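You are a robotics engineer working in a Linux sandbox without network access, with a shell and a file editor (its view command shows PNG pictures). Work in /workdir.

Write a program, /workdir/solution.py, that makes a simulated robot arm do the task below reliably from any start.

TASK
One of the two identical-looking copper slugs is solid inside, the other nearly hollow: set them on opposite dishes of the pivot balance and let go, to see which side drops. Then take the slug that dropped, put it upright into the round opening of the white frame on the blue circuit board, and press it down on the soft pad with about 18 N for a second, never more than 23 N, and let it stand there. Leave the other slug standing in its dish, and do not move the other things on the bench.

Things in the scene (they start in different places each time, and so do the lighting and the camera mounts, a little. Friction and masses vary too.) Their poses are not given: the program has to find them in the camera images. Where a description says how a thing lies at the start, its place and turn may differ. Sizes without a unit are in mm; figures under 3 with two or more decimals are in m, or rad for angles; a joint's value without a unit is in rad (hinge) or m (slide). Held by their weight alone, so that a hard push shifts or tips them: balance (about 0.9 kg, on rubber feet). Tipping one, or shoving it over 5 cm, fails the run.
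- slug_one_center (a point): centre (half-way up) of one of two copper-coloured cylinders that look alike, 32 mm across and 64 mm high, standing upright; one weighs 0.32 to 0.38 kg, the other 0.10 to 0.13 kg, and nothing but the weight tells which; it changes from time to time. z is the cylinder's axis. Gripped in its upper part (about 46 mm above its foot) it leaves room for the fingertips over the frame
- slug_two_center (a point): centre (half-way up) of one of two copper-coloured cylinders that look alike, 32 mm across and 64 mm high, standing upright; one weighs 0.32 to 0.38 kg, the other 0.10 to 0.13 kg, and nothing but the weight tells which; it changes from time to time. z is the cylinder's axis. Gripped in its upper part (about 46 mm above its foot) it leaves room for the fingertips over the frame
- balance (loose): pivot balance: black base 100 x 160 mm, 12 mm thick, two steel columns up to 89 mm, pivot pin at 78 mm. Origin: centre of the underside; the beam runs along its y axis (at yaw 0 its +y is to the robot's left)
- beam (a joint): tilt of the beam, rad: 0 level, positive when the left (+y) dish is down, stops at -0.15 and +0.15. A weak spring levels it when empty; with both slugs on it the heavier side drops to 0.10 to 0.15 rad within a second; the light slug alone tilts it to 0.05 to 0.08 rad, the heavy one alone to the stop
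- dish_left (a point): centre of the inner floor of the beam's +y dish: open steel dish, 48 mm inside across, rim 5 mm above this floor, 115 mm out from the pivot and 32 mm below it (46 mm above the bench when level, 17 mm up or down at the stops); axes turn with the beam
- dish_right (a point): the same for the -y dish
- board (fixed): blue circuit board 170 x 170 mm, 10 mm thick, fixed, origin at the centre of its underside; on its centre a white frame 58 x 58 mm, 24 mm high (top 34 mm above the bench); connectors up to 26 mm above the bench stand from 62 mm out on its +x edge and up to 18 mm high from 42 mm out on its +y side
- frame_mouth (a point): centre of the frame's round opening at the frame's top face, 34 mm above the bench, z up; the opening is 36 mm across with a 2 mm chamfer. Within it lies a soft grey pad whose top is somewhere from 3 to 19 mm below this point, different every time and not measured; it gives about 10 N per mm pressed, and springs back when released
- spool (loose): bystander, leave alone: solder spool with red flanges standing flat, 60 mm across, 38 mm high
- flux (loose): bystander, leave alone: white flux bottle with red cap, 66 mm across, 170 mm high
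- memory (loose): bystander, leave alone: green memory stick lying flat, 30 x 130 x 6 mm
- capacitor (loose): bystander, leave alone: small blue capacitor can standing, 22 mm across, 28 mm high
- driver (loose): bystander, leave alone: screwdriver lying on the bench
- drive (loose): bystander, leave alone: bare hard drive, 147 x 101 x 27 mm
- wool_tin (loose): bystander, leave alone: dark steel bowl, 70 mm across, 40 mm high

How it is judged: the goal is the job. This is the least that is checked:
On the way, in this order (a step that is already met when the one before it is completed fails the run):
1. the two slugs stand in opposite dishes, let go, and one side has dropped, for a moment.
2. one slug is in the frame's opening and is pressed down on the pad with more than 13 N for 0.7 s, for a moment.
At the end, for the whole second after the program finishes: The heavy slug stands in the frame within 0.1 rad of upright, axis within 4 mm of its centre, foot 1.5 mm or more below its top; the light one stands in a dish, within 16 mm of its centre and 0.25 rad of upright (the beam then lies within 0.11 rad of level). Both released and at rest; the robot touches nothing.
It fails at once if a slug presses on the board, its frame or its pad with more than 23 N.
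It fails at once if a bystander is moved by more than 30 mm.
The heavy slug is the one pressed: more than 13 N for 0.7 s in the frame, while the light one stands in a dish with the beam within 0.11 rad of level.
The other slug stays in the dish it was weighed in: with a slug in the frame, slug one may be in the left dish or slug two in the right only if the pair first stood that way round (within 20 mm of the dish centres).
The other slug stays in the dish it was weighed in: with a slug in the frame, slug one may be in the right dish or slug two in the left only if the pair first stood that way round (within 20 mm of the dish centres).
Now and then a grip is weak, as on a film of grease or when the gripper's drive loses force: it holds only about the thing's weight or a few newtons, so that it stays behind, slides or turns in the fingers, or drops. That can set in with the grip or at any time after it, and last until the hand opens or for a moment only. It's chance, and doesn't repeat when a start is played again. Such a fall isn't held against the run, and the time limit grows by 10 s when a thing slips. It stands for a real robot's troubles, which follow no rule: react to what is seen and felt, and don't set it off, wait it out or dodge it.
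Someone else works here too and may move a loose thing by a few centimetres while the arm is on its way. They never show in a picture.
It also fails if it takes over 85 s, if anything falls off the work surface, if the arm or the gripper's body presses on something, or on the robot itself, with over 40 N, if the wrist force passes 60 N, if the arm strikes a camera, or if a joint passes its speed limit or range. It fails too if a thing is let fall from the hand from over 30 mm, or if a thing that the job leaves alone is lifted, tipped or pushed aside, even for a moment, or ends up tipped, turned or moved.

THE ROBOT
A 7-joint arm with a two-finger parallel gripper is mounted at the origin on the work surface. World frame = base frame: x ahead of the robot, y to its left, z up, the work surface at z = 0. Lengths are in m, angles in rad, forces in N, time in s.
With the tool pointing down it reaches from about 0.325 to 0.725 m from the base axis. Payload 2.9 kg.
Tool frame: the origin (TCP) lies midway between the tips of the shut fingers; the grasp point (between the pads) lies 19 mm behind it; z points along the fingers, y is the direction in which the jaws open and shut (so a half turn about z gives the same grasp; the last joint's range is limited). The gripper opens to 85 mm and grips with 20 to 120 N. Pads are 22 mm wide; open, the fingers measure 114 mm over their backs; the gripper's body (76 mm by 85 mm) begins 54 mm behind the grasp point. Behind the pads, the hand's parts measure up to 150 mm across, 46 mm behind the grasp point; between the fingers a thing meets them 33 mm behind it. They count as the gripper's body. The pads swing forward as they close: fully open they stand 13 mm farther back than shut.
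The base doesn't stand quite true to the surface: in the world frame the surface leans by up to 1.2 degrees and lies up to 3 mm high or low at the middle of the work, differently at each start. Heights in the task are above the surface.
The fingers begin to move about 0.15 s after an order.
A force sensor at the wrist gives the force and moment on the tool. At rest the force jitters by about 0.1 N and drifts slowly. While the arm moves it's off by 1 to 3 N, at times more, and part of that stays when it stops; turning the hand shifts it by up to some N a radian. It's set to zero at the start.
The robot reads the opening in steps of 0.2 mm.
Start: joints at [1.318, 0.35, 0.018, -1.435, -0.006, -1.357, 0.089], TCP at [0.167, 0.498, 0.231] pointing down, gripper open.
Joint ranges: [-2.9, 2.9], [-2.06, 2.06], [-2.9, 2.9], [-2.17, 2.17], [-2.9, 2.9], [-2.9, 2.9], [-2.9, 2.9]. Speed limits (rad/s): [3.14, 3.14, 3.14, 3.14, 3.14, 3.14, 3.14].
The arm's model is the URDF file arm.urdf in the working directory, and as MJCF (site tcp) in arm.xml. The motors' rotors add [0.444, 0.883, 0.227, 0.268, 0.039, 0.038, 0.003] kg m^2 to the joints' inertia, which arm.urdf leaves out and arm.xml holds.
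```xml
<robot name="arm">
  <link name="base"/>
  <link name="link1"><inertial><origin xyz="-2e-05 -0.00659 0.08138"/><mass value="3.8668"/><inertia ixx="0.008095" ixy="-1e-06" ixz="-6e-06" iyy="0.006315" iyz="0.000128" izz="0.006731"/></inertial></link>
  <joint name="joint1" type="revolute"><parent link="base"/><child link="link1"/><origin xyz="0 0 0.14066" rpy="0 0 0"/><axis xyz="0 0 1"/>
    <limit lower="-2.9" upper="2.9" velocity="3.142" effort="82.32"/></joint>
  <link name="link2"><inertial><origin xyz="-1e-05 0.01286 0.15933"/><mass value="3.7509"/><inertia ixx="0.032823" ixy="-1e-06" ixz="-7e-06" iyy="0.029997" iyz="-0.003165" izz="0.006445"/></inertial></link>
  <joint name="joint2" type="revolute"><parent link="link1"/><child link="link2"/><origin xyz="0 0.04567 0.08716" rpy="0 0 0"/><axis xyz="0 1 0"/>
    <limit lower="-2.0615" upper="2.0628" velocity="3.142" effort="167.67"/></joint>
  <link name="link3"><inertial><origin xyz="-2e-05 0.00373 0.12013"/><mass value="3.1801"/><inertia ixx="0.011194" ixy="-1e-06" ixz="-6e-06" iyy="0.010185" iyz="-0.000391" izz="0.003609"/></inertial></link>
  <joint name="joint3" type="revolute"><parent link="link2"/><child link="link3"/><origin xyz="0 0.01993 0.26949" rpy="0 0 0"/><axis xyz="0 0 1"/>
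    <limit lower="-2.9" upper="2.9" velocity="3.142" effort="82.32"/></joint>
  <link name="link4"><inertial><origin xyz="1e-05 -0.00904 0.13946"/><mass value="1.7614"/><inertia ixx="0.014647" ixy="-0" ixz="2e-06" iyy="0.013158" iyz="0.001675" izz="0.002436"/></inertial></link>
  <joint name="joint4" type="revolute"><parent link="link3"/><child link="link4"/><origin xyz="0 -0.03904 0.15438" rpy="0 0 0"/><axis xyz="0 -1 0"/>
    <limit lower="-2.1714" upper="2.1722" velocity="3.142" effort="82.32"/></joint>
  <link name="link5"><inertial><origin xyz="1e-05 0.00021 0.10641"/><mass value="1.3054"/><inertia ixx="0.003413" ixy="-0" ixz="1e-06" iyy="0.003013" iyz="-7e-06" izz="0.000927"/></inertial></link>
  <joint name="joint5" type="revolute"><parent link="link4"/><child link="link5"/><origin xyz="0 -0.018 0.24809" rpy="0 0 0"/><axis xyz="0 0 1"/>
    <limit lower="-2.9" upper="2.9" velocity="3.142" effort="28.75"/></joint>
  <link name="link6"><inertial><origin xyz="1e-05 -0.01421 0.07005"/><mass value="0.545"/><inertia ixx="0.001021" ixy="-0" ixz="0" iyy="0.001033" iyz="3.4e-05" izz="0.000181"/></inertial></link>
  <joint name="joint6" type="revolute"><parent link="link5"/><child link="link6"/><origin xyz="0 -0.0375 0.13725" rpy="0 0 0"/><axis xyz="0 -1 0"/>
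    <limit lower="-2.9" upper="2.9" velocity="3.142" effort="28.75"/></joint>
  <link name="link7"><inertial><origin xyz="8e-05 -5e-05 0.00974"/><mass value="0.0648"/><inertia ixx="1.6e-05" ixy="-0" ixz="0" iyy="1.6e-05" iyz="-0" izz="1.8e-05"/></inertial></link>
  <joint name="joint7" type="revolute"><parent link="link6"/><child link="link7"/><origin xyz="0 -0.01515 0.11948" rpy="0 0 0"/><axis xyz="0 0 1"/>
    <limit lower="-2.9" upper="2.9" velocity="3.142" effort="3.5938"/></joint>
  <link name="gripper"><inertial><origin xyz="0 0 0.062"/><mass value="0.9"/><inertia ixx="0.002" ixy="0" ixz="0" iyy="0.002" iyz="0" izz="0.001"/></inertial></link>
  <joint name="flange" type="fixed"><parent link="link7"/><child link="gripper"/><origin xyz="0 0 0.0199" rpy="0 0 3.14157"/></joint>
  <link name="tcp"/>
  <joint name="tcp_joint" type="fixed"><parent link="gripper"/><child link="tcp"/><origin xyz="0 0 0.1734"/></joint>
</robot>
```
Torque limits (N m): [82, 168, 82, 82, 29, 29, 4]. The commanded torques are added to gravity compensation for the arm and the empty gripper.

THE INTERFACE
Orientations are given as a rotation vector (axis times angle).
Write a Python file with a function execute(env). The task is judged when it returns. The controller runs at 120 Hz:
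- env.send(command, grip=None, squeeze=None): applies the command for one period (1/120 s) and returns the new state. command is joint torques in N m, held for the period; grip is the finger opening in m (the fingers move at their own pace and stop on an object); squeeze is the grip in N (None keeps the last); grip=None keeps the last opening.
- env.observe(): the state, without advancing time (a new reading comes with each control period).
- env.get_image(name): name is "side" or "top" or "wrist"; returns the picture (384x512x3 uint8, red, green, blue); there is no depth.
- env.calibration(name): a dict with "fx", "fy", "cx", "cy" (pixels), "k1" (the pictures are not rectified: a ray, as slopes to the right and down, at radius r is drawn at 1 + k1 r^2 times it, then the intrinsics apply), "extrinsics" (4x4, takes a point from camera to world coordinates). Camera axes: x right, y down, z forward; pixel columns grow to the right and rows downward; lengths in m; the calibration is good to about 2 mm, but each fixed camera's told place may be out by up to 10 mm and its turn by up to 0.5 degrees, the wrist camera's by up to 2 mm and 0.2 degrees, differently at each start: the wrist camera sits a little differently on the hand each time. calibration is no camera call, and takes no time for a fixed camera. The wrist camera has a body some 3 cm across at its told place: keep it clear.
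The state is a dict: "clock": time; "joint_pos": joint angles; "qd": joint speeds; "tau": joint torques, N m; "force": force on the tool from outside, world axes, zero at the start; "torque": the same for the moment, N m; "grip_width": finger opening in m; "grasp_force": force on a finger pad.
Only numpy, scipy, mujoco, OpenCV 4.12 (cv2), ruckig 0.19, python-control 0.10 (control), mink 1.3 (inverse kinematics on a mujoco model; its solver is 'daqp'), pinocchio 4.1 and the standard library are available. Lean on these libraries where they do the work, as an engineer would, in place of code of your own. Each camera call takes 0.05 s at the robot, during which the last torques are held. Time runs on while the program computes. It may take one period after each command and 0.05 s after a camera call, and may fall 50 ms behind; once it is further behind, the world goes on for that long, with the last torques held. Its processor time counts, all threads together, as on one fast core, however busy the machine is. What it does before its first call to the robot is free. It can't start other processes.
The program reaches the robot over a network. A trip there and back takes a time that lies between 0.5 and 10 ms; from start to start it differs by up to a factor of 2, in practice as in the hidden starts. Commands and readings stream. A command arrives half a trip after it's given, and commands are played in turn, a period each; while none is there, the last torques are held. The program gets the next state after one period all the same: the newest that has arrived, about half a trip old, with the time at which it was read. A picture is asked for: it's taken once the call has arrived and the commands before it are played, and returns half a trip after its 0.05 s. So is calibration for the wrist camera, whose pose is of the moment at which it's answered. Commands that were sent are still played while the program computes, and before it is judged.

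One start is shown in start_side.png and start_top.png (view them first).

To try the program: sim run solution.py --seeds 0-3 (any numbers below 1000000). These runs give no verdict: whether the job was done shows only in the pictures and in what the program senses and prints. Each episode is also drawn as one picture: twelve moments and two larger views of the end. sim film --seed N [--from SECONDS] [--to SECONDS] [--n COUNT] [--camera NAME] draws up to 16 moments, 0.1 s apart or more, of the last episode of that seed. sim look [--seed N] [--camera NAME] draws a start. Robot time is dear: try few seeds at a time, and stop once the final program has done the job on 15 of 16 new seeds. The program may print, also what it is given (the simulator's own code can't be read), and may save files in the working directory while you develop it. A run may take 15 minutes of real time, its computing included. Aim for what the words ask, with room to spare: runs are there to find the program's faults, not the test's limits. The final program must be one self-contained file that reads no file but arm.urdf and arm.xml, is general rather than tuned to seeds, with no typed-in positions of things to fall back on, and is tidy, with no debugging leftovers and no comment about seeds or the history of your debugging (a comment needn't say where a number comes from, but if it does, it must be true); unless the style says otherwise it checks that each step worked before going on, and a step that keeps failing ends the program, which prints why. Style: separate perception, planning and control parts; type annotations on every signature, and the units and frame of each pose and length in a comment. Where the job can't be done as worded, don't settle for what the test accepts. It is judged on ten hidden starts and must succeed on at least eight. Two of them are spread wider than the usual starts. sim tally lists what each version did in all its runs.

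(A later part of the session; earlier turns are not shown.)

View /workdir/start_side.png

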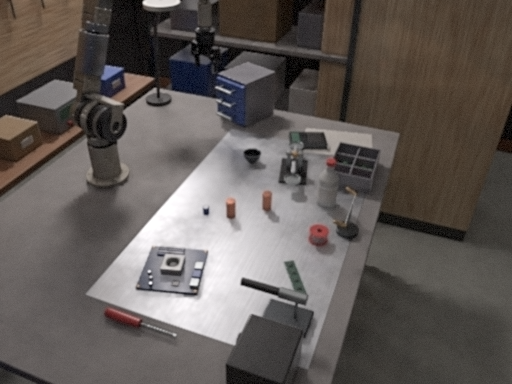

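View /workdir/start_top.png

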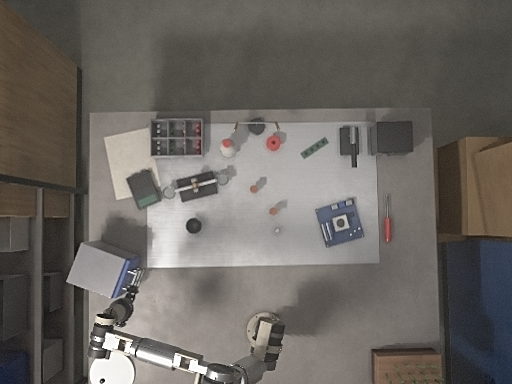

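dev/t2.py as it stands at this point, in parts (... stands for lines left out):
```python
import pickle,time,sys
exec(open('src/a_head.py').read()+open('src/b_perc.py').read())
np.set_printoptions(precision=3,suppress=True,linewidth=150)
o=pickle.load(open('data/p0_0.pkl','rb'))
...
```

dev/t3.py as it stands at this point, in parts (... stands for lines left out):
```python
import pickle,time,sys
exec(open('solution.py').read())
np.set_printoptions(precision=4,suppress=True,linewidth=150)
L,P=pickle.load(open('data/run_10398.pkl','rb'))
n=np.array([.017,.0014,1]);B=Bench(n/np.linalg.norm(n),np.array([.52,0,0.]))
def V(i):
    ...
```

```bash
cd /workdir; python - <<'E'
s=open('src/b_perc.py').read()
a=s.index('_RING =');b=s.index('def box_corners')
s=s[:a]+'''def ring(radius: float, height: float) -> Array:
    """Points (m, slug frame) on a circle about the slug's axis."""
    angles = np.linspace(0, 2 * np.pi, 32, endpoint=False)
    return np.column_stack([radius * np.cos(angles), radius * np.sin(angles), [height] * 32])


# A slug as the camera sees it, faceted and bevelled: a little slimmer than its nominal size.
SLUG_FACE = np.vstack([ring(0.0155, SLUG_LENGTH - 0.0012), ring(0.0144, SLUG_LENGTH)])
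SLUG_HULL = np.vstack([SLUG_FACE, ring(0.0153, 0.0015), ring(0.0142, 0.0)])
SLUG_TOP = np.array([0.0, 0.0, SLUG_LENGTH])


'''+s[b:]
s=s.replace('''    def hide_hand(self''','''    def hide(self, points: Array, margin: int = 0) -> None:
        """Disregard the convex hull of world points (m) and `margin` px around it."""
        self.hidden |= cv2.dilate(self.silhouette(points), np.ones((2 * margin + 1,) * 2, np.uint8))

    def hide_hand(self''').replace("self.hidden |= self.silhouette(apply(tool, part))","self.hide(apply(tool, part))")
s=s.replace('"""Mark what the hand covers','"""Disregard what the hand covers').replace("# 1 behind the hand","# 1 where disregarded").replace("NaN outside the picture or behind the hand","NaN where outside the picture or hidden")
s=s.replace("max_nfev=8, diff_step=None, ftol","max_nfev=8, ftol")
s=s.replace("darkness = -view.grey / np.median(view.grey)","darkness = -(view.grey / np.median(view.grey)) ** 2")
s=s.replace("plan = PlanView(view, bench, guess, 0.13, FRAME_TOP, 0.002)","plan = PlanView(view, bench, guess, 0.14, FRAME_TOP, 0.003)").replace("plan.within(guess, 0, 0.05))","plan.within(guess, 0, 0.06))")
s=s.replace('''    middle = np.array([0, 0, SLUG_LENGTH / 2])

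    def moved(change: Array) -> Pose:
        return guess @ pose(change[:3] + middle, (change[3], change[4], 0)) @ pose(-middle)
''','''    pivot = np.array([0, 0, GRIP_HEIGHT])

    def moved(change: Array) -> Pose:
        return guess @ pose(change[:3] + pivot, (change[3], change[4], 0)) @ pose(-pivot)
''')
a=s.index('def locate_held_slug');b=s.index('def slug_match')
s=s[:a]+'''def locate_lying_slug(view: View, bench: Bench, spot: Array) -> Pose | None:
    """Pose of a slug that lies on its side near the world point `spot` (m); None if none does."""
    plan = PlanView(view, bench, spot, 0.07, SLUG_RADIUS, 0.001)
    count, labels = cv2.connectedComponents((plan.of(view.copper()) > 0.5).astype(np.uint8))
    if count < 2:
        return None
    patch = plan.points[labels == 1 + np.argmax(np.bincount(labels.ravel())[1:])]
    centre = patch.mean(axis=0)
    axis = np.linalg.eigh((patch - centre).T @ (patch - centre))[1][:, -1]
    start = pose(centre - axis * SLUG_LENGTH / 2, tilt_towards(axis))
    slug, _ = fit_slug(view, start, (0.01, 0.01, 0.01, 0.05, 0.05), (10, 6, 3, 3))
    if slug_match(view, slug) < 0.65:
        return None
    # The range of a slug is the least certain figure, so one that seems low is put on the bench.
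    centre = apply(slug, SLUG_TOP / 2)
    if bench.height_of(centre) < SLUG_RADIUS + 0.006:
        centre = view.hit(view.project(centre), bench, SLUG_RADIUS)
    axis = slug[:3, 2] - bench.normal * (slug[:3, 2] @ bench.normal)
    axis /= np.linalg.norm(axis)
    return pose(centre - axis * SLUG_LENGTH / 2, tilt_towards(axis))


def locate_held_slug(view: View, tool: Pose, held: Pose) -> Pose | None:
    """Pose of the gripped slug in the tool frame, where it was last at `held`; None if unseen."""
    spread = (0.002, 0.002, 0.003, 0.005, 0.03)
    slug, support = fit_slug(view, tool @ held, spread, (6, 4, 3))
    if support < 0.8 or slug_match(view, slug) < 0.8:       # it has slid or turned in the fingers
        pivot = pose((0, 0, -GRASP_BACK))
        guesses = [tool @ pivot @ pose(turn=(0, turn, 0)) @ pose((0, 0, slide))
                   @ np.linalg.inv(pivot) @ held
                   for turn in np.arange(-0.6, 0.61, 0.1)
                   for slide in np.arange(-0.012, 0.033, 0.004)]
        best = max(guesses, key=lambda guess: slug_match(view, guess))
        slug, support = fit_slug(view, best, spread, (8, 5, 3, 3))
    return np.linalg.inv(tool) @ slug if support > 0.5 and slug_match(view, slug) > 0.6 else None


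def locate_pair(view: View, bench: Bench, balance: Pose) -> tuple[float, list[Pose | None]]:
    """How far (rad) the left dish is down, and the slugs' poses in the left and right dish.

    The fall is read from the heights of the two top faces, which show in their apparent sizes.
    """
    dip = 0.0
    for _ in range(3):
        pair = [locate_standing_slug(view, bench, dish_pose(balance, side, side * dip), 0.02, 0.02)
                for side in (1, -1)]
        if pair[0] is None or pair[1] is None:
            break
        left, right = (bench.height_of(apply(slug, SLUG_TOP)) for slug in pair)
        dip = float(np.clip((right - left) / (2 * DISH_OUT), -BEAM_STOP, BEAM_STOP))
    return dip, pair


'''+s[b:]
s=s.replace('''    clutter: Array      # N x 3 points on other low things
''','''    clutter: Array      # N x 3 points on other low things

    def shifted(self, offset: Array) -> Layout:
        """The same layout moved by `offset` (m, world)."""
        return Layout(pose(offset) @ self.balance, self.frame + offset,
                      [spot + offset for spot in self.slugs],
                      [spot + offset for spot in self.bottles], self.clutter + offset)
''')
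open('src/b_perc.py','w').write(s)

s=open('src/a_head.py').read()
s=s.replace("from scipy.spatial.transform import Rotation\n","")
s=s.replace("from collections import deque\nfrom dataclasses import dataclass\n","from collections import Counter, deque\nfrom dataclasses import dataclass\nfrom enum import Enum\n")
s=s.replace("PAD_HALF_WIDTH, F","GRIP_HEIGHT = 0.048                     # of the grasp point above a gripped slug's foot\nPAD_HALF_WIDTH, F")
open('src/a_head.py','w').write(s)

s=open('src/c_plan.py').read()
s=s.replace("GRIP_HEIGHT = 0.048         # m, of the grasp point above the slug's foot\n","")
s=s.replace('''def tool_for(''','''def backed_off(tool: Pose, distance: float) -> Pose:
    """The TCP pose drawn back by `distance` (m) along the fingers."""
    return tool @ pose((0, 0, -distance))


def tool_for(''')
s=s.replace('''    spheres += [(0, 0, -0.115, 0.048), (*CAMERA_SEAT, 0.025)]''','''    spheres += [(0, 0, -back, 0.048) for back in (0.115, 0.19, 0.27)] + [(*CAMERA_SEAT, 0.025)]''')
s=s.replace('''        posts += [(layout.frame, 0.04),
                  (apply(layout.balance, np.array([0, 0, COLUMN_HEIGHT])), 0.036)]
''','''        posts += [(layout.frame, 0.04), (bench.point(layout.frame, 0.018), 0.1),
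                  (apply(layout.balance, np.array([0, 0, COLUMN_HEIGHT])), 0.036)]
''').replace('''            posts.append((apply(dish, np.array([0, 0, 0.005])), DISH_RADIUS + 0.003))
''','''            posts += [(apply(dish, np.array([0, 0, 0.005])), DISH_RADIUS + 0.003),
                      (apply(layout.balance, np.array([0, side * 0.04, BASE_SIZE[2]])), 0.06)]
''')
s=s.replace('''        lowest = min(self.bench.height_of(apply(tool, s[:3])) - s[3] for s in spheres)
''','''        lowest = ((apply(tool, spheres[:, :3]) - self.bench.anchor) @ self.bench.normal
                  - spheres[:, 3]).min()
''')
s+='''class Kinematics:
    """A posture of the arm's model that follows TCP poses by differential inverse kinematics."""

    def __init__(self) -> None:
        model = mujoco.MjModel.from_xml_path("arm.xml")
        self.posture = mink.Configuration(model)
        self.hand_task = mink.FrameTask("tcp", "site", position_cost=1.0, orientation_cost=1.0)
        self.elbow_task = mink.PostureTask(model, cost=[0, 0, 0.02, 0, 0, 0, 0], gain=0.02)
        self.elbow_task.set_target(np.zeros(7))
        self.limits = [mink.ConfigurationLimit(model, gain=0.3, min_distance_from_limits=0.04),
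                       mink.VelocityLimit(model, {f"joint{i}": 2.4 for i in range(1, 8)})]

    def tool(self, angles: Array | None = None) -> Pose:
        """TCP pose of the posture, after setting it to `angles` (rad) if they are given."""
        if angles is not None:
            self.posture.update(angles)
        return self.posture.get_transform_frame_to_world("tcp", "site").as_matrix()

    def advance(self, target: Pose, duration: float) -> Array:
        """Move towards the TCP pose `target` for `duration` (s); return the speeds (rad/s)."""
        self.hand_task.set_target(mink.SE3.from_matrix(target))
        speeds = mink.solve_ik(self.posture, [self.hand_task, self.elbow_task], duration, "daqp",
                               damping=1e-4, limits=self.limits)
        self.posture.integrate_inplace(speeds, duration)
        return speeds

    def can_follow(self, angles: Array, waypoints: Sequence[Pose], speed: float) -> bool:
        """Whether the arm, starting at `angles` (rad), keeps to TCP poses at `speed` (m/s)."""
        path = Path([self.tool(angles), *waypoints], speed)
        for time in np.arange(0.0, path.duration + 0.1, 0.05):
            target = path.at(time)
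            self.advance(target, 0.05)
            if abs(self.tool() - target).max() > 0.004 or self.posture.q[5] > -0.25:
                return False
        return True


@dataclass
class Righting:
    """How to stand a lying slug up with a hand that leans one way, then the other."""
    lying: Pose     # the slug as it lies, its top being the end that the hand leans over
    held: Pose      # the slug in the tool frame
    standing: Pose  # the slug as it is to be set down


def plan_righting(slug: Pose, spots: Sequence[Array], obstacles: Obstacles, angles: Array,
                  speed: float) -> Righting:
    """The roomiest way to stand `slug` up on one of `spots` (m, world) from joint `angles` (rad)."""
    bench, arm = obstacles.bench, Kinematics()
    start, centre = arm.tool(angles), apply(slug, SLUG_TOP / 2)
    options = []
    for axis in (slug[:3, 2], -slug[:3, 2]):
        lying = pose(centre - axis * SLUG_LENGTH / 2)
        lying[:3, :3] = np.column_stack([bench.normal, np.cross(axis, bench.normal), axis])
        for flip in (0.0, np.pi):
            grip = (pose((0, 0, 0.034), (0, np.pi / 4, 0)) @ pose(turn=(0, 0, flip)) @ POINT_DOWN
                    @ pose((0, 0, 0.006)))      # TCP in the slug frame
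            held, take = np.linalg.inv(grip), lying @ grip
            room = obstacles.clearance(take, hand_spheres(OPEN_WIDTH, None))
            for spot in spots:
                for spin in np.arange(0, 2 * np.pi, np.pi / 4):
                    standing = bench.upright(spot, 0.0, spin)
                    leave = standing @ grip
                    turning = abs(np.diff([to_stance(t)[5] for t in (start, take, leave)])).sum()
                    score = (min(room, obstacles.clearance(leave, hand_spheres(OPEN_WIDTH, held)),
                                 0.015) - 0.002 * turning - 0.02 * gap(spot, centre))
                    options.append((score, take, leave, Righting(lying, held, standing)))
    for _, take, leave, righting in sorted(options, key=lambda option: -option[0]):
        waypoints = [raised(backed_off(take, 0.05), 0.05), take, raised(take, 0.1),
                     raised(leave, 0.1), leave, backed_off(leave, 0.07)]
        if arm.can_follow(angles, waypoints, speed):
            return righting
    raise StepFailed("the fallen slug lies out of reach")


'''
open('src/c_plan.py','w').write(s)

s=open('src/d_ctrl.py').read()
s=s.replace("[650, 2500","[680, 2500").replace("[15, 38, 13, 20, 3.0","[22, 38, 11, 20, 3.3").replace("[27, 28, 5,","[65, 28, 5,").replace("[5, 7, 8, 10, 8, 11, 18.0]","[6, 7, 7, 11, 6, 14, 18.0]").replace("[4, 6, 4, 6, 8, 3, 3.0]","[8, 7, 5, 7, 12, 3, 3.0]")
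s=s.replace('''        self.reset()

    def reset(self) -> None:
        """Forget the past, as after a pause."""
        self.integral''','''        self.integral''')
s=s.replace('''        if self.last is not None and state["clock"] > self.last["clock"]:
            elapsed = state["clock"] - self.last["clock"]
            self.link_speed = (measured - self.last["joint_pos"]) / elapsed
''','''        elapsed = np.inf if self.last is None else state["clock"] - self.last["clock"]
        if elapsed > 4 * PERIOD:    # after a pause the past says nothing
            self.integral, self.play, self.link_speed = np.zeros((3, 7))
        elif elapsed > 0:
            self.link_speed = (measured - self.last["joint_pos"]) / elapsed
''')
s=s.replace('''        error = error - self.play
''','''        error = error - self.play
        # The base joint damps the swing of the whole arm, not the rattle of its own light link.
        lag, swing = speeds - self.link_speed, np.zeros(7)
        mujoco.mj_mulM(self.model, self.data, swing, np.eye(7)[0])
        swing[0] -= self.model.dof_armature[0]
        lag[0] = np.clip(swing @ lag / swing[0], -0.08, 0.08)
''').replace('''(speeds - motor_speed)
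                + self.LINK_DAMPING * (speeds - self.link_speed)
''','''(speeds - motor_speed) + self.LINK_DAMPING * lag
''')
s=s[:s.index('class Arm:')]+'''class Arm:
    """Moves the hand, works the fingers, feels the wrist force and takes pictures."""
    BUMP_FORCE = 15.0   # N, change of the wrist force that stops any move
    BRAKING = 3.0       # m/s^2

    def __init__(self, env: Any) -> None:
        self.reference, self.actual = Kinematics(), Kinematics()
        self.servo = Servo(mujoco.MjModel.from_xml_path("arm.xml"))
        self.env = env
        self.state: dict[str, Any] = env.observe()
        self.forces: deque[Array] = deque([self.state["force"]], maxlen=24)
        self.opening, self.squeeze = 0.085, 60.0    # m, N, as ordered
        self.target, self.speeds = self.reference.tool(self.state["joint_pos"]), np.zeros(7)

    def tool(self) -> Pose:
        """Measured TCP pose."""
        return self.actual.tool(self.state["joint_pos"])

    def force(self, periods: int = 5) -> Array:
        """Wrist force (N, world axes) averaged over the last `periods` readings."""
        return np.mean(list(self.forces)[-periods:], axis=0)

    def yield_to_contact(self) -> None:
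        """Make the present posture the reference, which lets go of any built-up push."""
        self.target, self.speeds = self.reference.tool(self.state["joint_pos"]), np.zeros(7)
        self.servo.integral[:] = 0

    def _send(self, torque: Array) -> None:
        self.state = self.env.send(torque, grip=self.opening, squeeze=self.squeeze)
        self.forces.append(self.state["force"])

    def step(self, target: Pose) -> None:
        """Track the TCP pose `target` for one period."""
        self.target, angles = target, self.reference.posture.q
        speeds = self.reference.advance(target, PERIOD)
        accelerations = np.clip((speeds - self.speeds) / PERIOD, -15, 15)
        torque = self.servo.torque(self.state, angles, (speeds + self.speeds) / 2, accelerations)
        self.speeds = speeds
        self._send(torque)

    def rest(self, push: float = 0.0) -> None:
        """Let the joints' friction hold the arm for a period, leaning down with `push` (N).

        These torques are safe to stay on while a picture is taken or a plan is made.
        """
        jacobian, posture = np.zeros((3, 7)), self.reference.posture
        mujoco.mj_jacSite(posture.model, posture.data, jacobian, None, 0)
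        self.speeds = np.zeros(7)
        self._send(-push * jacobian[2])

    def settle(self, least: float = 0.05, patience: float = 0.4) -> None:
        """Hold the target for `least` s, then for up to `patience` s until the TCP is still on it."""
        calm = 0
        for count in range(round((least + patience) / PERIOD)):
            self.step(self.target)
            off = np.linalg.norm(self.tool()[:3, 3] - self.target[:3, 3])
            still = off < 0.0012 and abs(self.servo.link_speed[:4]).max() < 0.015
            calm = calm + 1 if still else 0
            if count * PERIOD >= least and calm >= 6:
                break
        self.rest()

    def move(self, waypoints: Sequence[Pose], speed: float,
             until: Callable[[], bool] = lambda: False) -> bool:
        """Follow TCP poses at up to `speed` (m/s); brake and return True if `until` comes true."""
        path, calm_force = Path([self.target, *waypoints], speed), self.force()
        time, rate, stopped, bumped = 0.0, 1.0, False, False
        while time < path.duration and rate > 0:
            time += rate * PERIOD
            self.step(path.at(time))
            bumped = bumped or np.linalg.norm(self.force() - calm_force) > self.BUMP_FORCE
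            stopped = stopped or bumped or until()
            if stopped:
                rate -= PERIOD * (3 if bumped else 1) * self.BRAKING / speed
        if bumped:
            self.yield_to_contact()
            retreat = Path([self.target, path.at(max(time - 0.4, 0.0))], 0.1)
            for moment in np.arange(0.0, retreat.duration, PERIOD):
                self.step(retreat.at(moment))
        self.step(self.target)
        self.rest()
        if bumped:
            raise StepFailed("the hand ran into something")
        return stopped

    def set_fingers(self, opening: float) -> float:
        """Order a finger opening (m), wait until the fingers stand still and return their gap."""
        self.opening = opening
        widths: deque[float] = deque(maxlen=8)
        for count in range(round(1.5 / PERIOD)):
            self.step(self.target)
            widths.append(self.state["grip_width"])
            if count * PERIOD > 0.3 and np.ptp(widths) < 3e-4:
                break
        self.rest()
        return widths[-1]

    def look(self, camera: str = "wrist") -> View:
        """Take a picture with the arm at rest."""
        self.rest()
        calibration = self.env.calibration(camera)
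        self.state = self.env.observe()
        view = View(self.env.get_image(camera), calibration)
        if camera == "wrist":
            view.hide_hand(self.tool(), self.state["grip_width"])
        return view

    def sense_vertical(self) -> Array:
        """Unit vector (world) against gravity, from the torques that hold the resting arm."""
        torques = []
        for _ in range(30):
            self.rest()
            torques.append(self.state["tau"])
        model = np.transpose([self.servo.gravity_torque(self.state["joint_pos"], axis)
                              for axis in np.eye(3)])
        gravity = np.linalg.lstsq(model, np.mean(torques[6:], axis=0), rcond=None)[0]
        return -gravity / np.linalg.norm(gravity)


'''
s=s.replace('''accelerations: Array,
               load: Array) -> Array:
        """Torques (N m, without gravity) for a reference (rad, s) and an outside `load` (N m)."""''','''
               accelerations: Array) -> Array:
        """Torques (N m, without gravity) for a joint reference in rad, rad/s and rad/s^2."""''').replace("speeds: Array, \n","speeds: Array,\n").replace("accelerations) + load","accelerations)")
open('src/d_ctrl.py','w').write(s)
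E
cat > src/e_task.py <<'E'
# ======================================================================================
# TASK
# ======================================================================================

FAST, STEADY, BRISK, SLOW = 0.45, 0.3, 0.15, 0.05   # m/s
HOVER = 0.06                # m above a grip, where the fingertips clear the slug's top
PRESS_FORCE = 18.0          # N on the pad
PRESS_TIME = 1.1            # s
LIGHT, HEAVY = 1.15, 3.45   # N, the usual weights of the slugs
DIP_PER_NEWTON = 0.058      # rad that the beam turns per N of difference in load
TRIES = 4                   # failures of one step that end the program


class Place(Enum):
    """Where a slug is."""
    BENCH = "on the bench"
    DISH = "in its dish"
    FRAME = "in the frame"
    HAND = "in the hand"
    LOST = "out of sight"


@dataclass(eq=False)
class Slug:
    """What is known about one slug."""
    pose: Pose              # where it was last seen or let go
    side: int               # its dish: +1 left, -1 right
    place: Place = Place.BENCH
    weight: float = LIGHT   # N, as felt at the wrist; only serves to set it down gently


class Job:
    """The steps of the task, chosen from what is known about the two slugs."""

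    def __init__(self, arm: Arm) -> None:
        self.arm = arm
        self.bench = Bench(arm.sense_vertical(), np.array([0.52, 0.0, 0.0]))
        self.layout: Layout | None = None
        self.slugs: list[Slug] = []
        self.held = USUAL_HOLD                  # the carried slug in the tool frame
        self.heavy: Slug | None = None          # the slug whose side was seen to drop
        self.pressed = self.finished = False

    def run(self) -> None:
        """Do the next step until the job is done; a failed step is taken up again."""
        failures: Counter[str] = Counter()
        while not self.finished:
            name, step = self.next_step()
            try:
                step()
            except StepFailed as reason:
                failures[name] += 1
                self.report(f"could not {name}: {reason}")
                if failures[name] >= TRIES:
                    raise StepFailed(f"failed {TRIES} times to {name}: {reason}") from reason

    def next_step(self) -> tuple[str, Callable[[], None]]:
        """The name of the step that is due, and the step."""
        if not self.slugs:
            return "survey the bench", self.survey
        for slug in sorted(self.slugs, key=lambda slug: slug.place is not Place.HAND):
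            if slug is self.heavy and slug.place is Place.HAND:
                break
            if slug is not self.heavy and slug.place is not Place.DISH:
                return f"load the {side_name(slug.side)} dish", lambda: self.load_dish(slug)
        if self.heavy is None:
            return "read the balance", self.read_balance
        if self.heavy.place is not Place.FRAME:
            return "seat the heavy slug", lambda: self.seat(self.heavy)
        if not self.pressed:
            return "press the seated slug", lambda: self.press_with_fingertips(self.heavy)
        return "confirm the light slug", self.confirm_light_slug

    def report(self, text: str) -> None:
        """Print a line of progress."""
        print(f"{self.arm.state['clock']:5.1f} s  {text}")

    # ---- getting about ----

    def carried(self) -> Slug | None:
        """The slug in the hand, if any."""
        return next((slug for slug in self.slugs if slug.place is Place.HAND), None)

    def dip(self, side: int) -> float:
        """Expected fall (rad) of one side of the beam under its present load."""
        load = sum(slug.weight * slug.side for slug in self.slugs if slug.place is Place.DISH)
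        return float(np.clip(side * load * DIP_PER_NEWTON, -BEAM_STOP, BEAM_STOP))

    def obstacles(self, but: Slug | None = None) -> Obstacles:
        """Everything on the bench, leaving out one slug if `but` is given."""
        slugs = [slug.pose for slug in self.slugs
                 if slug is not but and slug.place is not Place.HAND]
        return Obstacles(self.bench, self.layout, slugs, self.dip(1))

    def fingers_empty(self) -> bool:
        """Whether the fingers have closed further than a slug allows."""
        return self.arm.state["grip_width"] < 1.6 * SLUG_RADIUS

    def move(self, waypoints: Sequence[Pose], speed: float,
             until: Callable[[], bool] = lambda: False) -> bool:
        """Like Arm.move, but fails as soon as a carried slug is gone."""
        slug = self.carried()
        stopped = self.arm.move(waypoints, speed,
                                lambda: until() or (slug is not None and self.fingers_empty()))
        if slug is not None and self.fingers_empty():
            self.lose(slug, "the slug fell from the fingers")
        return stopped

    def lose(self, slug: Slug, reason: str) -> None:
        """Note that a slug must be sought again, and fail the step."""
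        if slug.place is Place.HAND:
            slug.pose = self.bench.upright(self.arm.tool()[:3, 3], 0.0)
        slug.place = Place.LOST
        raise StepFailed(reason)

    def travel(self, goal: Pose, speed: float = FAST) -> None:
        """Go to a TCP pose, over whatever is in the way."""
        carrying = self.carried() is not None
        if not carrying:
            self.arm.opening = OPEN_WIDTH
        spheres = hand_spheres(self.arm.opening, self.held if carrying else None)
        self.move(self.obstacles().route(self.arm.target, goal, spheres), speed)
        self.arm.settle()

    def look_with_slug(self, slug: Slug) -> View:
        """Take a wrist picture, measure the carried slug in it and blank it out."""
        view, tool = self.arm.look(), self.arm.tool()
        held = locate_held_slug(view, tool, self.held)
        if held is None:
            self.move([self.arm.target], SLOW)
            raise StepFailed("the slug in the fingers was not made out")
        if np.linalg.norm(held[:3, 3] - self.held[:3, 3]) > 0.004:
            self.report(f"the slug has shifted in the fingers by "
                        f"{1e3 * np.linalg.norm(held[:3, 3] - self.held[:3, 3]):.0f} mm")
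        self.held, slug.pose = held, tool @ held
        view.hide(apply(slug.pose, SLUG_HULL), 4)
        return view

    def let_go(self, slug: Slug, place: Place) -> None:
        """Open the fingers and draw the hand back."""
        slug.pose, slug.place = self.arm.tool() @ self.held, place
        self.arm.set_fingers(OPEN_WIDTH)
        self.arm.move([backed_off(self.arm.target, HOVER)], STEADY)

    # ---- the balance ----

    def overview(self) -> Pose:
        """TCP pose from which the wrist camera sees the whole balance."""
        return self.layout.balance @ pose((-0.04, 0, 0.24)) @ POINT_DOWN

    def dish_yaw(self, side: int) -> float:
        """Hand yaw (rad) with the jaws across the beam and the camera facing the pivot."""
        return heading(self.layout.balance) - side * np.pi / 2

    def survey(self) -> None:
        """Find everything from above, then correct the top camera's error at the balance."""
        self.layout = self.layout or find_layout(self.arm.look("top"), self.bench)
        self.arm.opening = OPEN_WIDTH
        self.arm.move([raised(self.arm.target, max(0.28 - self.arm.target[2, 3], 0.0)),
                       raised(self.overview(), 0.02)], FAST)
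        self.arm.settle()
        balance = locate_balance(self.arm.look(), self.bench, self.layout.balance, 0.003)
        offset = balance[:3, 3] - self.layout.balance[:3, 3]
        if np.linalg.norm(offset) < 0.03:       # more than that: the balance has been moved
            self.layout = self.layout.shifted(offset)
        self.bench.anchor, self.layout.balance = balance[:3, 3], balance
        spots = sorted(self.layout.slugs, key=lambda spot: -spot[1])
        self.slugs = [Slug(self.bench.upright(spot, 0.0), side)
                      for spot, side in zip(spots, (1, -1))]

    def load_dish(self, slug: Slug) -> None:
        """Stand a slug in its dish, riding the dish down until it bears the slug's weight."""
        side = slug.side
        if slug.place is Place.LOST:
            return self.find(slug)
        if slug.place is not Place.HAND:
            self.take(slug, self.dish_yaw(side))
        dip = self.dip(side)
        for _ in range(3):
            dish = dish_pose(self.layout.balance, side, dip)
            yaw = self.obstacles().best_yaw(dish, self.dish_yaw(side), 0.02)
            self.travel(tool_for(dish @ pose((0, 0, 0.03)), yaw, self.held))
            self.layout.balance = locate_balance(self.look_with_slug(slug), self.bench,
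                                                 self.layout.balance, 0.0005)
            if gap(dish[:3, 3], dish_pose(self.layout.balance, side, dip)[:3, 3]) < 0.008:
                break
        else:
            raise StepFailed("the balance does not stay in one place")
        above, below = (tool_for(dish_pose(self.layout.balance, side, angle), yaw, self.held)
                        for angle in (dip - 0.05, BEAM_STOP + 0.05))
        tare = self.arm.force(12)[2]
        self.move([above], BRISK, lambda: self.arm.force()[2] - tare > 6.0)
        self.arm.settle(0.1)
        if not self.move([below], SLOW, lambda: self.arm.force(8)[2] - tare > slug.weight):
            raise StepFailed("the dish did not take the slug's weight")
        self.let_go(slug, Place.DISH)
        self.confirm_in_dish(slug)
        self.report(f"a slug stands in the {side_name(side)} dish")

    def confirm_in_dish(self, slug: Slug) -> None:
        """From a hover above its dish, see that a slug stands in it."""
        self.arm.settle()
        view = self.arm.look()
        self.layout.balance = locate_balance(view, self.bench, self.layout.balance, 0.0005)
        dish = dish_pose(self.layout.balance, slug.side, self.dip(slug.side))
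        found = locate_standing_slug(view, self.bench, dish, 0.02, 0.002)
        if found is None or gap(found[:3, 3], dish[:3, 3]) > 0.013:
            self.lose(slug, "the slug does not stand in its dish")
        slug.pose = found

    def read_balance(self) -> None:
        """See which side has dropped."""
        self.travel(self.overview())
        view = self.arm.look()
        self.layout.balance = locate_balance(view, self.bench, self.layout.balance, 0.0005)
        dip, pair = locate_pair(view, self.bench, self.layout.balance)
        for slug, found in zip(self.slugs, pair):
            if found is None:
                self.lose(slug, f"no slug stands in the {side_name(slug.side)} dish")
        if abs(dip) < 0.06:
            raise StepFailed("neither side has dropped")
        self.heavy = self.slugs[0 if dip > 0 else 1]
        for slug in self.slugs:
            slug.weight = HEAVY if slug is self.heavy else LIGHT
        for slug in self.slugs:
            slug.pose = dish_pose(self.layout.balance, slug.side, self.dip(slug.side))
        self.report(f"the {side_name(self.heavy.side)} side has dropped, by {abs(dip):.2f} rad")

    def confirm_light_slug(self) -> None:
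        """See that the light slug still stands in its dish, and withdraw."""
        light = next(slug for slug in self.slugs if slug is not self.heavy)
        dish = dish_pose(self.layout.balance, light.side, self.dip(light.side))
        yaw = self.obstacles(light).best_yaw(dish, self.dish_yaw(light.side), 0.02)
        self.travel(tool_for(dish @ pose((0, 0, HOVER + 0.015)), yaw))
        try:
            self.confirm_in_dish(light)
        finally:
            self.pressed = light.place is Place.DISH    # else press again once it is back
        self.finished = True
        self.report("the light slug stands in its dish; done")

    # ---- taking a slug ----

    def take(self, slug: Slug, wanted_yaw: float) -> None:
        """Grip a standing slug by its upper part, with a hand yaw near `wanted_yaw` (rad)."""
        arm, in_dish = self.arm, slug.place is Place.DISH
        for _ in range(3):
            yaw = self.obstacles(slug).best_yaw(slug.pose, wanted_yaw, 0.02 if in_dish else 0.004)
            self.travel(tool_for(slug.pose @ pose((0, 0, HOVER)), yaw))
            before = slug.pose
            self.update_standing(slug, 0.06)
            if gap(before[:3, 3], slug.pose[:3, 3]) < 0.012:
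                break
        else:
            raise StepFailed("the slug does not stay in one place")
        grip, tare = tool_for(slug.pose, yaw), arm.force(12)[2]
        if arm.move([backed_off(grip, 0.05), grip], BRISK, lambda: arm.force()[2] - tare > 6.0):
            arm.move([backed_off(grip, HOVER)], BRISK)
            raise StepFailed("the fingers touched something on the way down")
        arm.settle(0.15)
        self.grip(slug, USUAL_HOLD, slug.pose[:3, 2] * (0.03 if in_dish else 0.012))

    def update_standing(self, slug: Slug, radius: float) -> None:
        """Measure a standing slug anew; it may be up to `radius` (m) from its last place."""
        view = self.arm.look()
        self.hide_other_slug(view, slug)
        found = locate_standing_slug(view, self.bench, slug.pose, radius)
        if found is None:
            self.lose(slug, "the slug does not stand where it was")
        slug.pose = found

    def hide_other_slug(self, view: View, slug: Slug) -> None:
        """Blank out the slug that is not `slug`, if it is known to be in the dish or frame."""
        for other in self.slugs:
            if other is not slug and other.place in (Place.DISH, Place.FRAME):
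                view.hide(apply(other.pose, SLUG_HULL), 8)

    def grip(self, slug: Slug, held: Pose, lift: Array) -> None:
        """Close on a slug expected at `held` (tool frame); test the hold by a `lift` (m, world)."""
        arm, start, place = self.arm, self.arm.target, slug.place
        empty = arm.force(18)[2]
        if abs(arm.set_fingers(0.0) - 2 * SLUG_RADIUS) < 0.004:
            arm.move([pose(lift) @ start], SLOW)
            arm.settle(0.25)
            weight = empty - arm.force(24)[2]
            seen = None if self.fingers_empty() else locate_held_slug(arm.look(), arm.tool(), held)
            if seen is not None and np.linalg.norm(seen[:3, 3] - held[:3, 3]) < 0.006:
                if self.heavy is None:
                    slug.weight = HEAVY if weight > (LIGHT + HEAVY) / 2 else LIGHT
                slug.place, self.held = Place.HAND, seen
                self.report(f"took a slug {place.value}; it feels like {weight:.1f} N")
                return
            if not self.fingers_empty():
                arm.move([start], SLOW / 2, lambda: arm.force()[2] - empty > 1.5)
        arm.set_fingers(OPEN_WIDTH)
        arm.move([backed_off(start, HOVER)], STEADY)
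        raise StepFailed("the grip did not hold")

    # ---- a slug that has gone astray ----

    def find(self, slug: Slug) -> None:
        """Seek a lost slug, and stand it up if it has fallen over."""
        self.arm.opening = OPEN_WIDTH
        spot, last = self.seek_copper(slug), None
        for _ in range(5):
            bearing = np.arctan2(spot[1], spot[0])
            yaw = bearing if np.hypot(*spot[:2]) > 0.46 else bearing + np.pi / 2
            eye = self.bench.upright(spot, 0.16, yaw) @ POINT_DOWN
            if last is None or gap(spot, apply(self.arm.target, CAMERA_SEAT)) > 0.02:
                self.travel(eye @ pose(-CAMERA_SEAT * (1, 1, 0)))
            else:
                self.arm.settle(0.25)
            view = self.arm.look()
            self.hide_other_slug(view, slug)
            slug.pose, place = self.make_out(view, slug, spot)
            spot = apply(slug.pose, SLUG_TOP / 2)
            if last is not None and gap(spot, last) < 0.003:
                break
            last = spot
        else:
            raise StepFailed("the slug does not come to rest")
        if slug.pose[2, 2] < 0.5:
            self.report("the slug lies on its side")
            self.stand_up(slug)
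        else:
            slug.place = place
            self.report(f"the slug stands {place.value}")

    def seek_copper(self, slug: Slug) -> Array:
        """World point (m) of a stray slug: from the wrist, else from above with the arm aside."""
        last = slug.pose[:3, 3]
        radius, bearing = np.clip(np.hypot(*last[:2]), 0.42, 0.62), np.arctan2(last[1], last[0])
        aside = [side for side in (bearing - 0.7, bearing + 0.7) if abs(side) < 1.1]
        for camera, direction in [("wrist", bearing)] + [("top", side) for side in aside]:
            self.travel(to_pose(np.array([radius, direction, 0.26, 0, 0, direction])))
            for name in dict.fromkeys((camera, "top")):
                view = self.arm.look(name)
                self.hide_other_slug(view, slug)
                spots = [spot for spot in find_copper(view, self.bench, 2 * SLUG_RADIUS)
                         if all(other is slug or other.place is not Place.BENCH
                                or gap(spot, other.pose[:3, 3]) > 0.035 for other in self.slugs)]
                if spots:
                    return min(spots, key=lambda spot: gap(spot, last))
        raise StepFailed("the slug is nowhere to be seen")

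    def make_out(self, view: View, slug: Slug, spot: Array) -> tuple[Pose, Place]:
        """Pose and place of the slug that a view from overhead shows near `spot` (m, world)."""
        load = self.dip(slug.side) + slug.weight * DIP_PER_NEWTON
        seats = [(dish_pose(self.layout.balance, slug.side, min(load, BEAM_STOP)), 0.013, Place.DISH),
                 (self.bench.upright(self.layout.frame, FRAME_TOP - np.mean(PAD_DEPTHS)), 0.004,
                  Place.FRAME)]
        choices = [(locate_lying_slug(view, self.bench, spot), Place.LOST)]
        for seat, tolerance, place in seats:
            found = locate_standing_slug(view, self.bench, seat, 0.02, 0.005)
            if found is not None and gap(found[:3, 3], spot) < 0.06:
                inside = gap(found[:3, 3], seat[:3, 3]) < tolerance
                return found, place if inside else Place.BENCH
        choices.append((locate_standing_slug(view, self.bench, self.bench.upright(spot, 0.0), 0.05,
                                             0.003), Place.BENCH))
        choices = [(found, place) for found, place in choices if found is not None]
        if not choices:
            raise StepFailed("the stray slug was not made out")
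        return max(choices, key=lambda choice: slug_match(view, choice[0]))

    def stand_up(self, slug: Slug) -> None:
        """Take a lying slug with the hand leaning over one end, and set it on its other end."""
        arm, centre = self.arm, apply(slug.pose, SLUG_TOP / 2)
        spots = list(self.layout.slugs)
        if self.bench.height_of(centre) < SLUG_RADIUS + 0.001:
            spots.append(centre)
        plan = plan_righting(slug.pose, spots, self.obstacles(slug), arm.state["joint_pos"], STEADY)
        grip, leave = (place @ np.linalg.inv(plan.held) for place in (plan.lying, plan.standing))
        self.travel(raised(grip, HOVER), STEADY)
        tare = arm.force(12)[2]
        arm.move([raised(grip, 0.015)], BRISK, lambda: arm.force()[2] - tare > 6.0)
        if arm.move([grip], SLOW / 2, lambda: arm.force()[2] - tare > 4.0):
            arm.move([raised(arm.target, 0.002)], SLOW)
        arm.settle()
        held = np.linalg.inv(arm.tool()) @ plan.lying
        held[1, 3] = 0.0
        if abs(arm.set_fingers(0.0) - 2 * SLUG_RADIUS) > 0.004:
            arm.set_fingers(OPEN_WIDTH)
            raise StepFailed("the fingers missed the lying slug")
        slug.place, self.held = Place.HAND, held
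        try:
            leave = plan.standing @ np.linalg.inv(held)
            self.travel(raised(leave, 0.025), STEADY)
            arm.settle(0.15)
            tare = arm.force(18)[2]
            self.move([raised(leave, -0.015)], SLOW / 2, lambda: arm.force()[2] - tare > HEAVY + 1)
        finally:
            if slug.place is Place.HAND:
                self.let_go(slug, Place.BENCH)
        slug.pose = self.bench.upright(slug.pose[:3, 3], 0.0)

    # ---- the frame ----

    def frame_view(self, height: float, yaw: float) -> Pose:
        """TCP pose, `height` (m) above the mouth, that puts the camera over the frame."""
        return (self.bench.upright(self.layout.frame, FRAME_TOP + height, yaw) @ POINT_DOWN
                @ pose((-0.055, -CAMERA_SEAT[1], 0)))

    def frame_yaw(self) -> float:
        """Hand yaw (rad) at the frame: the jaws lie across the arm if there is room."""
        mouth = self.bench.upright(self.layout.frame, FRAME_TOP)
        return self.obstacles(self.heavy).best_yaw(mouth, 0.0)

    def seat(self, slug: Slug) -> None:
        """Bring the heavy slug into the frame, press it and leave it standing."""
        arm = self.arm
        if slug.place is Place.LOST:
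            return self.find(slug)
        if slug.place is not Place.HAND:
            self.take(slug, self.dish_yaw(slug.side) if slug.place is Place.DISH else 0.0)
        yaw = self.frame_yaw()
        for _ in range(3):
            self.travel(self.frame_view(0.035 + self.held[2, 3], yaw))
            before = self.layout.frame
            mouth = locate_frame(self.look_with_slug(slug), self.bench, before)
            self.layout.frame = mouth[:3, 3]
            if gap(before, self.layout.frame) < 0.014:
                break
        tare = arm.force(12)[2]
        if self.move([tool_for(mouth @ pose((0, 0, z)), yaw, self.held) for z in (0.025, 0.008)],
                     BRISK, lambda: arm.force()[2] - tare > 5.0):
            raise StepFailed("the slug touched something above the frame")
        self.look_with_slug(slug)
        self.move([tool_for(mouth @ pose((0, 0, 0.005)), yaw, self.held)], SLOW)
        arm.settle(0.25, 1.5)
        lowest = max(arm.target[2, 3] - 0.005 - PAD_DEPTHS[1] - 0.006, mouth[2, 3] + 0.002)
        self.pressed = self.press(lowest, slug.weight, 0.0)
        self.let_go(slug, Place.FRAME)
        self.confirm_in_frame(slug, yaw)

    def press(self, lowest: float, weight: float, standing_load: float) -> bool:
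        """Feel down to the pad, press it for a second and ease off; False if that broke off.

        The TCP stays above world z `lowest` (m). `weight` is the slug's and `standing_load` what
        the pad bears before the hand touches, both in N.
        """
        arm, tare = self.arm, self.arm.force(24)
        touch, most, loads = None, 0.0, []      # m, world z of the TCP at first contact; N; N

        def load() -> float:
            return float(arm.force(4)[2] - tare[2] + standing_load)

        for _ in range(round(8.0 / PERIOD)):
            height = arm.tool()[2, 3]
            if load() < standing_load + 1.0:
                touch = None
            elif touch is None and load() > standing_load + 2.0:
                touch = height
            sliding = touch is not None and touch - height > 0.003 + load() / 7000
            if load() > PRESS_FORCE - 0.6 or sliding or height < lowest:
                break
            most = max(most, load())
            if load() < most - 3.0:             # something gave way: don't lunge after it
                arm.yield_to_contact()
                most = load()
            down = 0.012 if touch is None else np.clip(5e-4 * (PRESS_FORCE - load()), 0.0015, 0.005)
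            sideways = (arm.force()[:2] - tare[:2]) * (touch is not None)
            give = 0.002 * (sideways - np.clip(sideways, -1.5, 1.5))    # m/s, follows the chamfer
            arm.step(pose(PERIOD * np.append(give, -down)) @ arm.target)
        while len(loads) * PERIOD < PRESS_TIME and abs(load() - PRESS_FORCE) < 3.0:
            loads.append(load())
            arm.rest(0.75 * (PRESS_FORCE - weight))
        arm.yield_to_contact()
        arm.move([raised(arm.target, 0.004)], 0.006, lambda: load() < weight + 1.0)
        if len(loads) * PERIOD < PRESS_TIME:
            self.report("the press broke off")
            return False
        self.report(f"pressed with {min(loads):.1f} to {max(loads):.1f} N for {PRESS_TIME} s")
        return True

    def press_with_fingertips(self, slug: Slug) -> None:
        """Press the slug that stands in the frame from above, with the fingers shut."""
        arm, yaw = self.arm, self.frame_yaw()
        top = tool_for(slug.pose, yaw, pose(SLUG_TOP) @ POINT_DOWN)
        self.travel(backed_off(top, 0.03))
        arm.set_fingers(0.0)
        arm.move([backed_off(top, 0.012)], SLOW)
        arm.settle(0.25, 1.0)
        self.pressed = self.press(top[2, 3] - 0.015, slug.weight, slug.weight)
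        arm.move([backed_off(top, 0.03)], BRISK)
        self.confirm_in_frame(slug, yaw)
        if not self.pressed:
            raise StepFailed("the force was not held")

    def confirm_in_frame(self, slug: Slug, yaw: float) -> None:
        """See from overhead, with the hand at `yaw` (rad), that the slug stands in the opening."""
        self.travel(self.frame_view(0.095, yaw))
        view = self.arm.look()
        mouth = locate_frame(view, self.bench, self.layout.frame)
        seat = mouth @ pose((0, 0, -np.mean(PAD_DEPTHS)))
        found = locate_standing_slug(view, self.bench, seat, 0.02, 0.008)
        if found is None or gap(found[:3, 3], seat[:3, 3]) > 0.004:
            self.pressed = False
            self.lose(slug, "the slug does not stand in the frame")
        slug.pose = found
        self.report(f"the slug stands in the frame, {1e3 * gap(found[:3, 3], seat[:3, 3]):.1f} mm "
                    f"off centre, about {1e3 * (mouth[2, 3] - found[2, 3]):.0f} mm deep")


def side_name(side: int) -> str:
    """The name of the dish on side +1 or -1."""
    return "left" if side > 0 else "right"


def execute(env: Any) -> None:
    """Do the job; if a step keeps failing, stop and say why."""
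    cv2.setNumThreads(1)
    arm = Arm(env)
    try:
        Job(arm).run()
    except StepFailed as reason:
        print(f"Gave up: {reason}")
    arm.rest()
E
sh build.sh
cat > dev/t4.py <<'E'
import pickle,time,sys
exec(open('solution.py').read())
np.set_printoptions(precision=4,suppress=True,linewidth=150)
L,P=pickle.load(open('data/run_10398.pkl','rb'))
n=np.array([.017,.0014,1]);B=Bench(n/np.linalg.norm(n),np.array([.52,0,0.]))
def V(i):
    p=P[i];v=View(p['im'],p['c']);v.hide_hand(p['T'],p['s']['grip_width']);return v
bal=B.upright(np.array([.579,.31]),0,.226)
t=time.process_time();d,pr=locate_pair(V(12),B,locate_balance(V(12),B,bal,.0005));print(d,[B.height_of(p[:3,3]) for p in pr],time.process_time()-t)
for i in (4,5,9,10,14,15,16):
  for g in (USUAL_HOLD,USUAL_HOLD@pose((0,0,.012),(0,.15,0))):
    t=time.process_time();h=locate_held_slug(V(i),P[i]['T'],g);print(h[:3,3],h[:3,2],round(time.process_time()-t,2))
for i in (1,5,6,10,11,12,13,14): print(locate_balance(V(i),B,bal,.0005)[:3,3])
for i,xy in ((2,(.514,.152)),(2,(.589,.094)),(7,(.589,.094)),(8,(.589,.094))):
    v=V(i);b=locate_standing_slug(v,B,B.upright(np.array(xy),0),.02,.03);print(b[:3,3],B.height_of(b[:3,3]),locate_lying_slug(v,B,b[:3,3]) is None)
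for i in (1,12,17): print(find_copper(V(i),B,.032))
lay=find_layout(View(P[0]['im'],P[0]['c']),B);ob=Obstacles(B,lay,[],0);K=Kinematics()
rng=np.random.default_rng(0);ok=0
for k in range(24):
    r,b,a=rng.uniform(.36,.74),rng.uniform(-.6,.5),rng.uniform(0,np.pi);c=B.point(r*np.array([np.cos(b),np.sin(b)]),.016);ax=np.array([np.cos(a),np.sin(a),0]);ax-=B.normal*(ax@B.normal)
    q=np.array([b,.35,0,-1.43,0,-1.357,0]);K.tool(q)
    for _ in range(60): K.advance(to_pose(np.array([max(r-.066,.4),b,.16,0,0,b])),.05)
    t=time.process_time()
    try: p=plan_righting(pose(c-ax*.032,tilt_towards(ax)),lay.slugs+[c],ob,K.posture.q,.3);o=p.standing[:2,3]
    except StepFailed as e: o=e
    print(round(r,2),round(a-b,2),o,round(time.process_time()-t,2))
for r in (.3,.33,.36,.38,.7,.725,.75):
  for z in (.03,.1,.24):
    K.tool(np.array([0,.35,0,-1.43,0,-1.357,0]));pa=Path([K.tool(),to_pose(np.array([r,0,z,0,0,0]))],.45);vm=0;em=0
    for t in np.arange(0,pa.duration+.3,PERIOD): vm=max(vm,abs(K.advance(pa.at(t),PERIOD)).max());em=max(em,abs(K.tool()-pa.at(t)).max())
    print(r,z,K.posture.q.round(2),round(vm,2),round(em,4),abs(K.tool()-pa.at(9)).max().round(4))
E
python dev/t4.py
```

```text
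0.15 [0.03192486702679142, 0.06669789418395827] 0.28412681299999987
[-0.     -0.0011  0.0277] [-0.0084  0.0006 -1.    ] 0.03
[ 0.0028 -0.0019  0.0157] [ 0.1104 -0.0004 -0.9939] 0.04
[ 0.0001 -0.0011  0.0279] [-0.0077  0.0005 -1.    ] 0.03
[ 0.0029 -0.0018  0.0158] [ 0.1106 -0.0003 -0.9939] 0.04
[ 0.0003 -0.0014  0.0274] [-0.0131  0.0005 -0.9999] 0.03
[ 0.0031 -0.002   0.0153] [ 0.1063 -0.0003 -0.9943] 0.03
[ 0.0002 -0.0013  0.0275] [-0.0123  0.0003 -0.9999] 0.03
[ 0.0029 -0.002   0.0154] [ 0.1082 -0.0004 -0.9941] 0.04
[ 0.0006 -0.0012  0.0275] [-0.0153  0.0004 -0.9999] 0.03
[ 0.0034 -0.0019  0.0155] [ 0.104  -0.0004 -0.9946] 0.04
[ 0.0007 -0.0013  0.0271] [-0.0162  0.0006 -0.9999] 0.03
[ 0.0034 -0.002   0.0154] [ 0.1013 -0.0004 -0.9949] 0.03
[ 0.0007 -0.0011  0.0272] [-0.0176  0.     -0.9998] 0.03
[ 0.0033 -0.002   0.0153] [ 0.1038 -0.0005 -0.9946] 0.04
[ 0.5774  0.3108 -0.0016]
[ 0.5807  0.3118 -0.0015]
[ 0.5812  0.3118 -0.0016]
[ 0.5789  0.3085 -0.0015]
[ 0.5787  0.3085 -0.0015]
[ 0.5774  0.3107 -0.0016]
[ 0.5673  0.3723 -0.0014]
[ 0.581   0.3116 -0.0016]
[0.5142 0.1529 0.0007] 0.0008166401745664522 True
[0.5906 0.0972 0.0006] 0.0019451104550716953 True
[0.5883 0.0956 0.0035] 0.004803216169153326 False
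[0.5885 0.095  0.0031] 0.004435716940225417 True
[array([0.59  , 0.092 , 0.0307]), array([0.51 , 0.148, 0.032])]
[array([0.546, 0.436, 0.031]), array([0.602 , 0.16  , 0.0304])]
[array([ 0.57  , -0.344 ,  0.0316])]
0.6 0.43 [ 0.5746 -0.1798] 0.21
0.37 2.57 [0.3505 0.1064] 0.24
0.59 1.51 [0.506 0.172] 0.18
0.72 -0.29 the fallen slug lies out of reach 1.18
0.69 2.86 the fallen slug lies out of reach 1.15
0.43 1.35 [0.401  0.1461] 0.12
0.47 0.22 [ 0.4696 -0.0638] 0.16
0.41 1.9 [0.4034 0.0559] 0.12
0.59 3.31 the fallen slug lies out of reach 1.37
0.73 1.89 [0.724  0.1125] 0.36
0.62 0.6 [ 0.6124 -0.1065] 0.12
0.63 1.0 [ 0.634 -0.014] 0.12
0.54 2.56 [0.5061 0.2012] 0.68
0.5 0.98 [0.4958 0.0142] 0.14
0.59 1.46 [ 0.5706 -0.1326] 0.12
0.7 2.31 [ 0.6559 -0.2395] 0.23
0.39 2.16 [0.3725 0.1218] 0.12
0.45 -0.18 [0.4214 0.1606] 0.27
0.49 1.85 [ 0.4424 -0.2054] 0.12
0.66 0.51 [ 0.6233 -0.2249] 0.64
0.51 0.67 [ 0.4768 -0.1913] 0.12
0.58 2.38 [ 0.5593 -0.1556] 0.22
0.44 0.71 [0.395  0.1842] 0.19
0.4 2.82 [0.3984 0.0368] 0.25
0.3 0.03 [ 0.97  0.59 -1.03 -2.13  0.72 -0.82 -0.51] 2.4 0.0198 0.0001
0.3 0.1 [ 0.94  0.17 -0.81 -2.13  0.16 -0.9   0.04] 2.4 0.01 0.0001
0.3 0.24 [ 0.15 -0.18 -0.   -1.99 -0.   -1.33  0.15] 1.06 0.0 0.0
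0.33 0.03 [ 0.67  0.39 -0.62 -2.13  0.34 -0.72 -0.17] 2.4 0.0058 0.0001
0.33 0.1 [ 0.42  0.11 -0.29 -2.13  0.04 -0.9   0.1 ] 2.26 0.0002 0.0
0.33 0.24 [ 0.14 -0.11 -0.   -1.93 -0.   -1.32  0.13] 0.98 0.0 0.0
0.36 0.03 [ 0.33  0.31 -0.23 -2.13  0.11 -0.71  0.02] 1.73 0.0001 0.0
0.36 0.1 [ 0.13  0.12 -0.   -2.1   0.   -0.91  0.12] 1.26 0.0 0.0
0.36 0.24 [ 0.12 -0.04 -0.   -1.87 -0.   -1.31  0.12] 0.9 0.0 0.0
0.38 0.03 [ 0.12  0.3  -0.   -2.13  0.   -0.72  0.11] 1.24 0.0 0.0
0.38 0.1 [ 0.12  0.17 -0.   -2.05  0.   -0.92  0.12] 1.2 0.0 0.0
0.38 0.24 [ 0.12  0.01 -0.   -1.82  0.   -1.31  0.12] 0.83 0.0 0.0
0.7 0.03 [ 0.06  0.93  0.01 -1.02 -0.01 -1.2   0.07] 0.95 0.0 0.0
0.7 0.1 [ 0.06  0.87  0.01 -0.94 -0.01 -1.34  0.07] 0.95 0.0 0.0
0.7 0.24 [ 0.06  0.84  0.02 -0.63 -0.01 -1.68  0.07] 1.59 0.0 0.0
0.725 0.03 [ 0.06  0.99  0.01 -0.88 -0.01 -1.27  0.07] 1.0 0.0 0.0
0.725 0.1 [ 0.06  0.94  0.01 -0.79 -0.01 -1.4   0.07] 1.18 0.0 0.0
0.725 0.24 [ 0.06  0.96  0.02 -0.4  -0.02 -1.78  0.06] 1.92 0.0 0.0
0.75 0.03 [ 0.05  1.07  0.02 -0.72 -0.01 -1.34  0.06] 1.18 0.0 0.0
0.75 0.1 [ 0.05  1.03  0.02 -0.62 -0.01 -1.49  0.06] 1.42 0.0 0.0
0.75 0.24 [-0.07  1.04  0.96 -0.23 -0.87 -1.97  0.13] 2.4 0.0037 0.0008
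```

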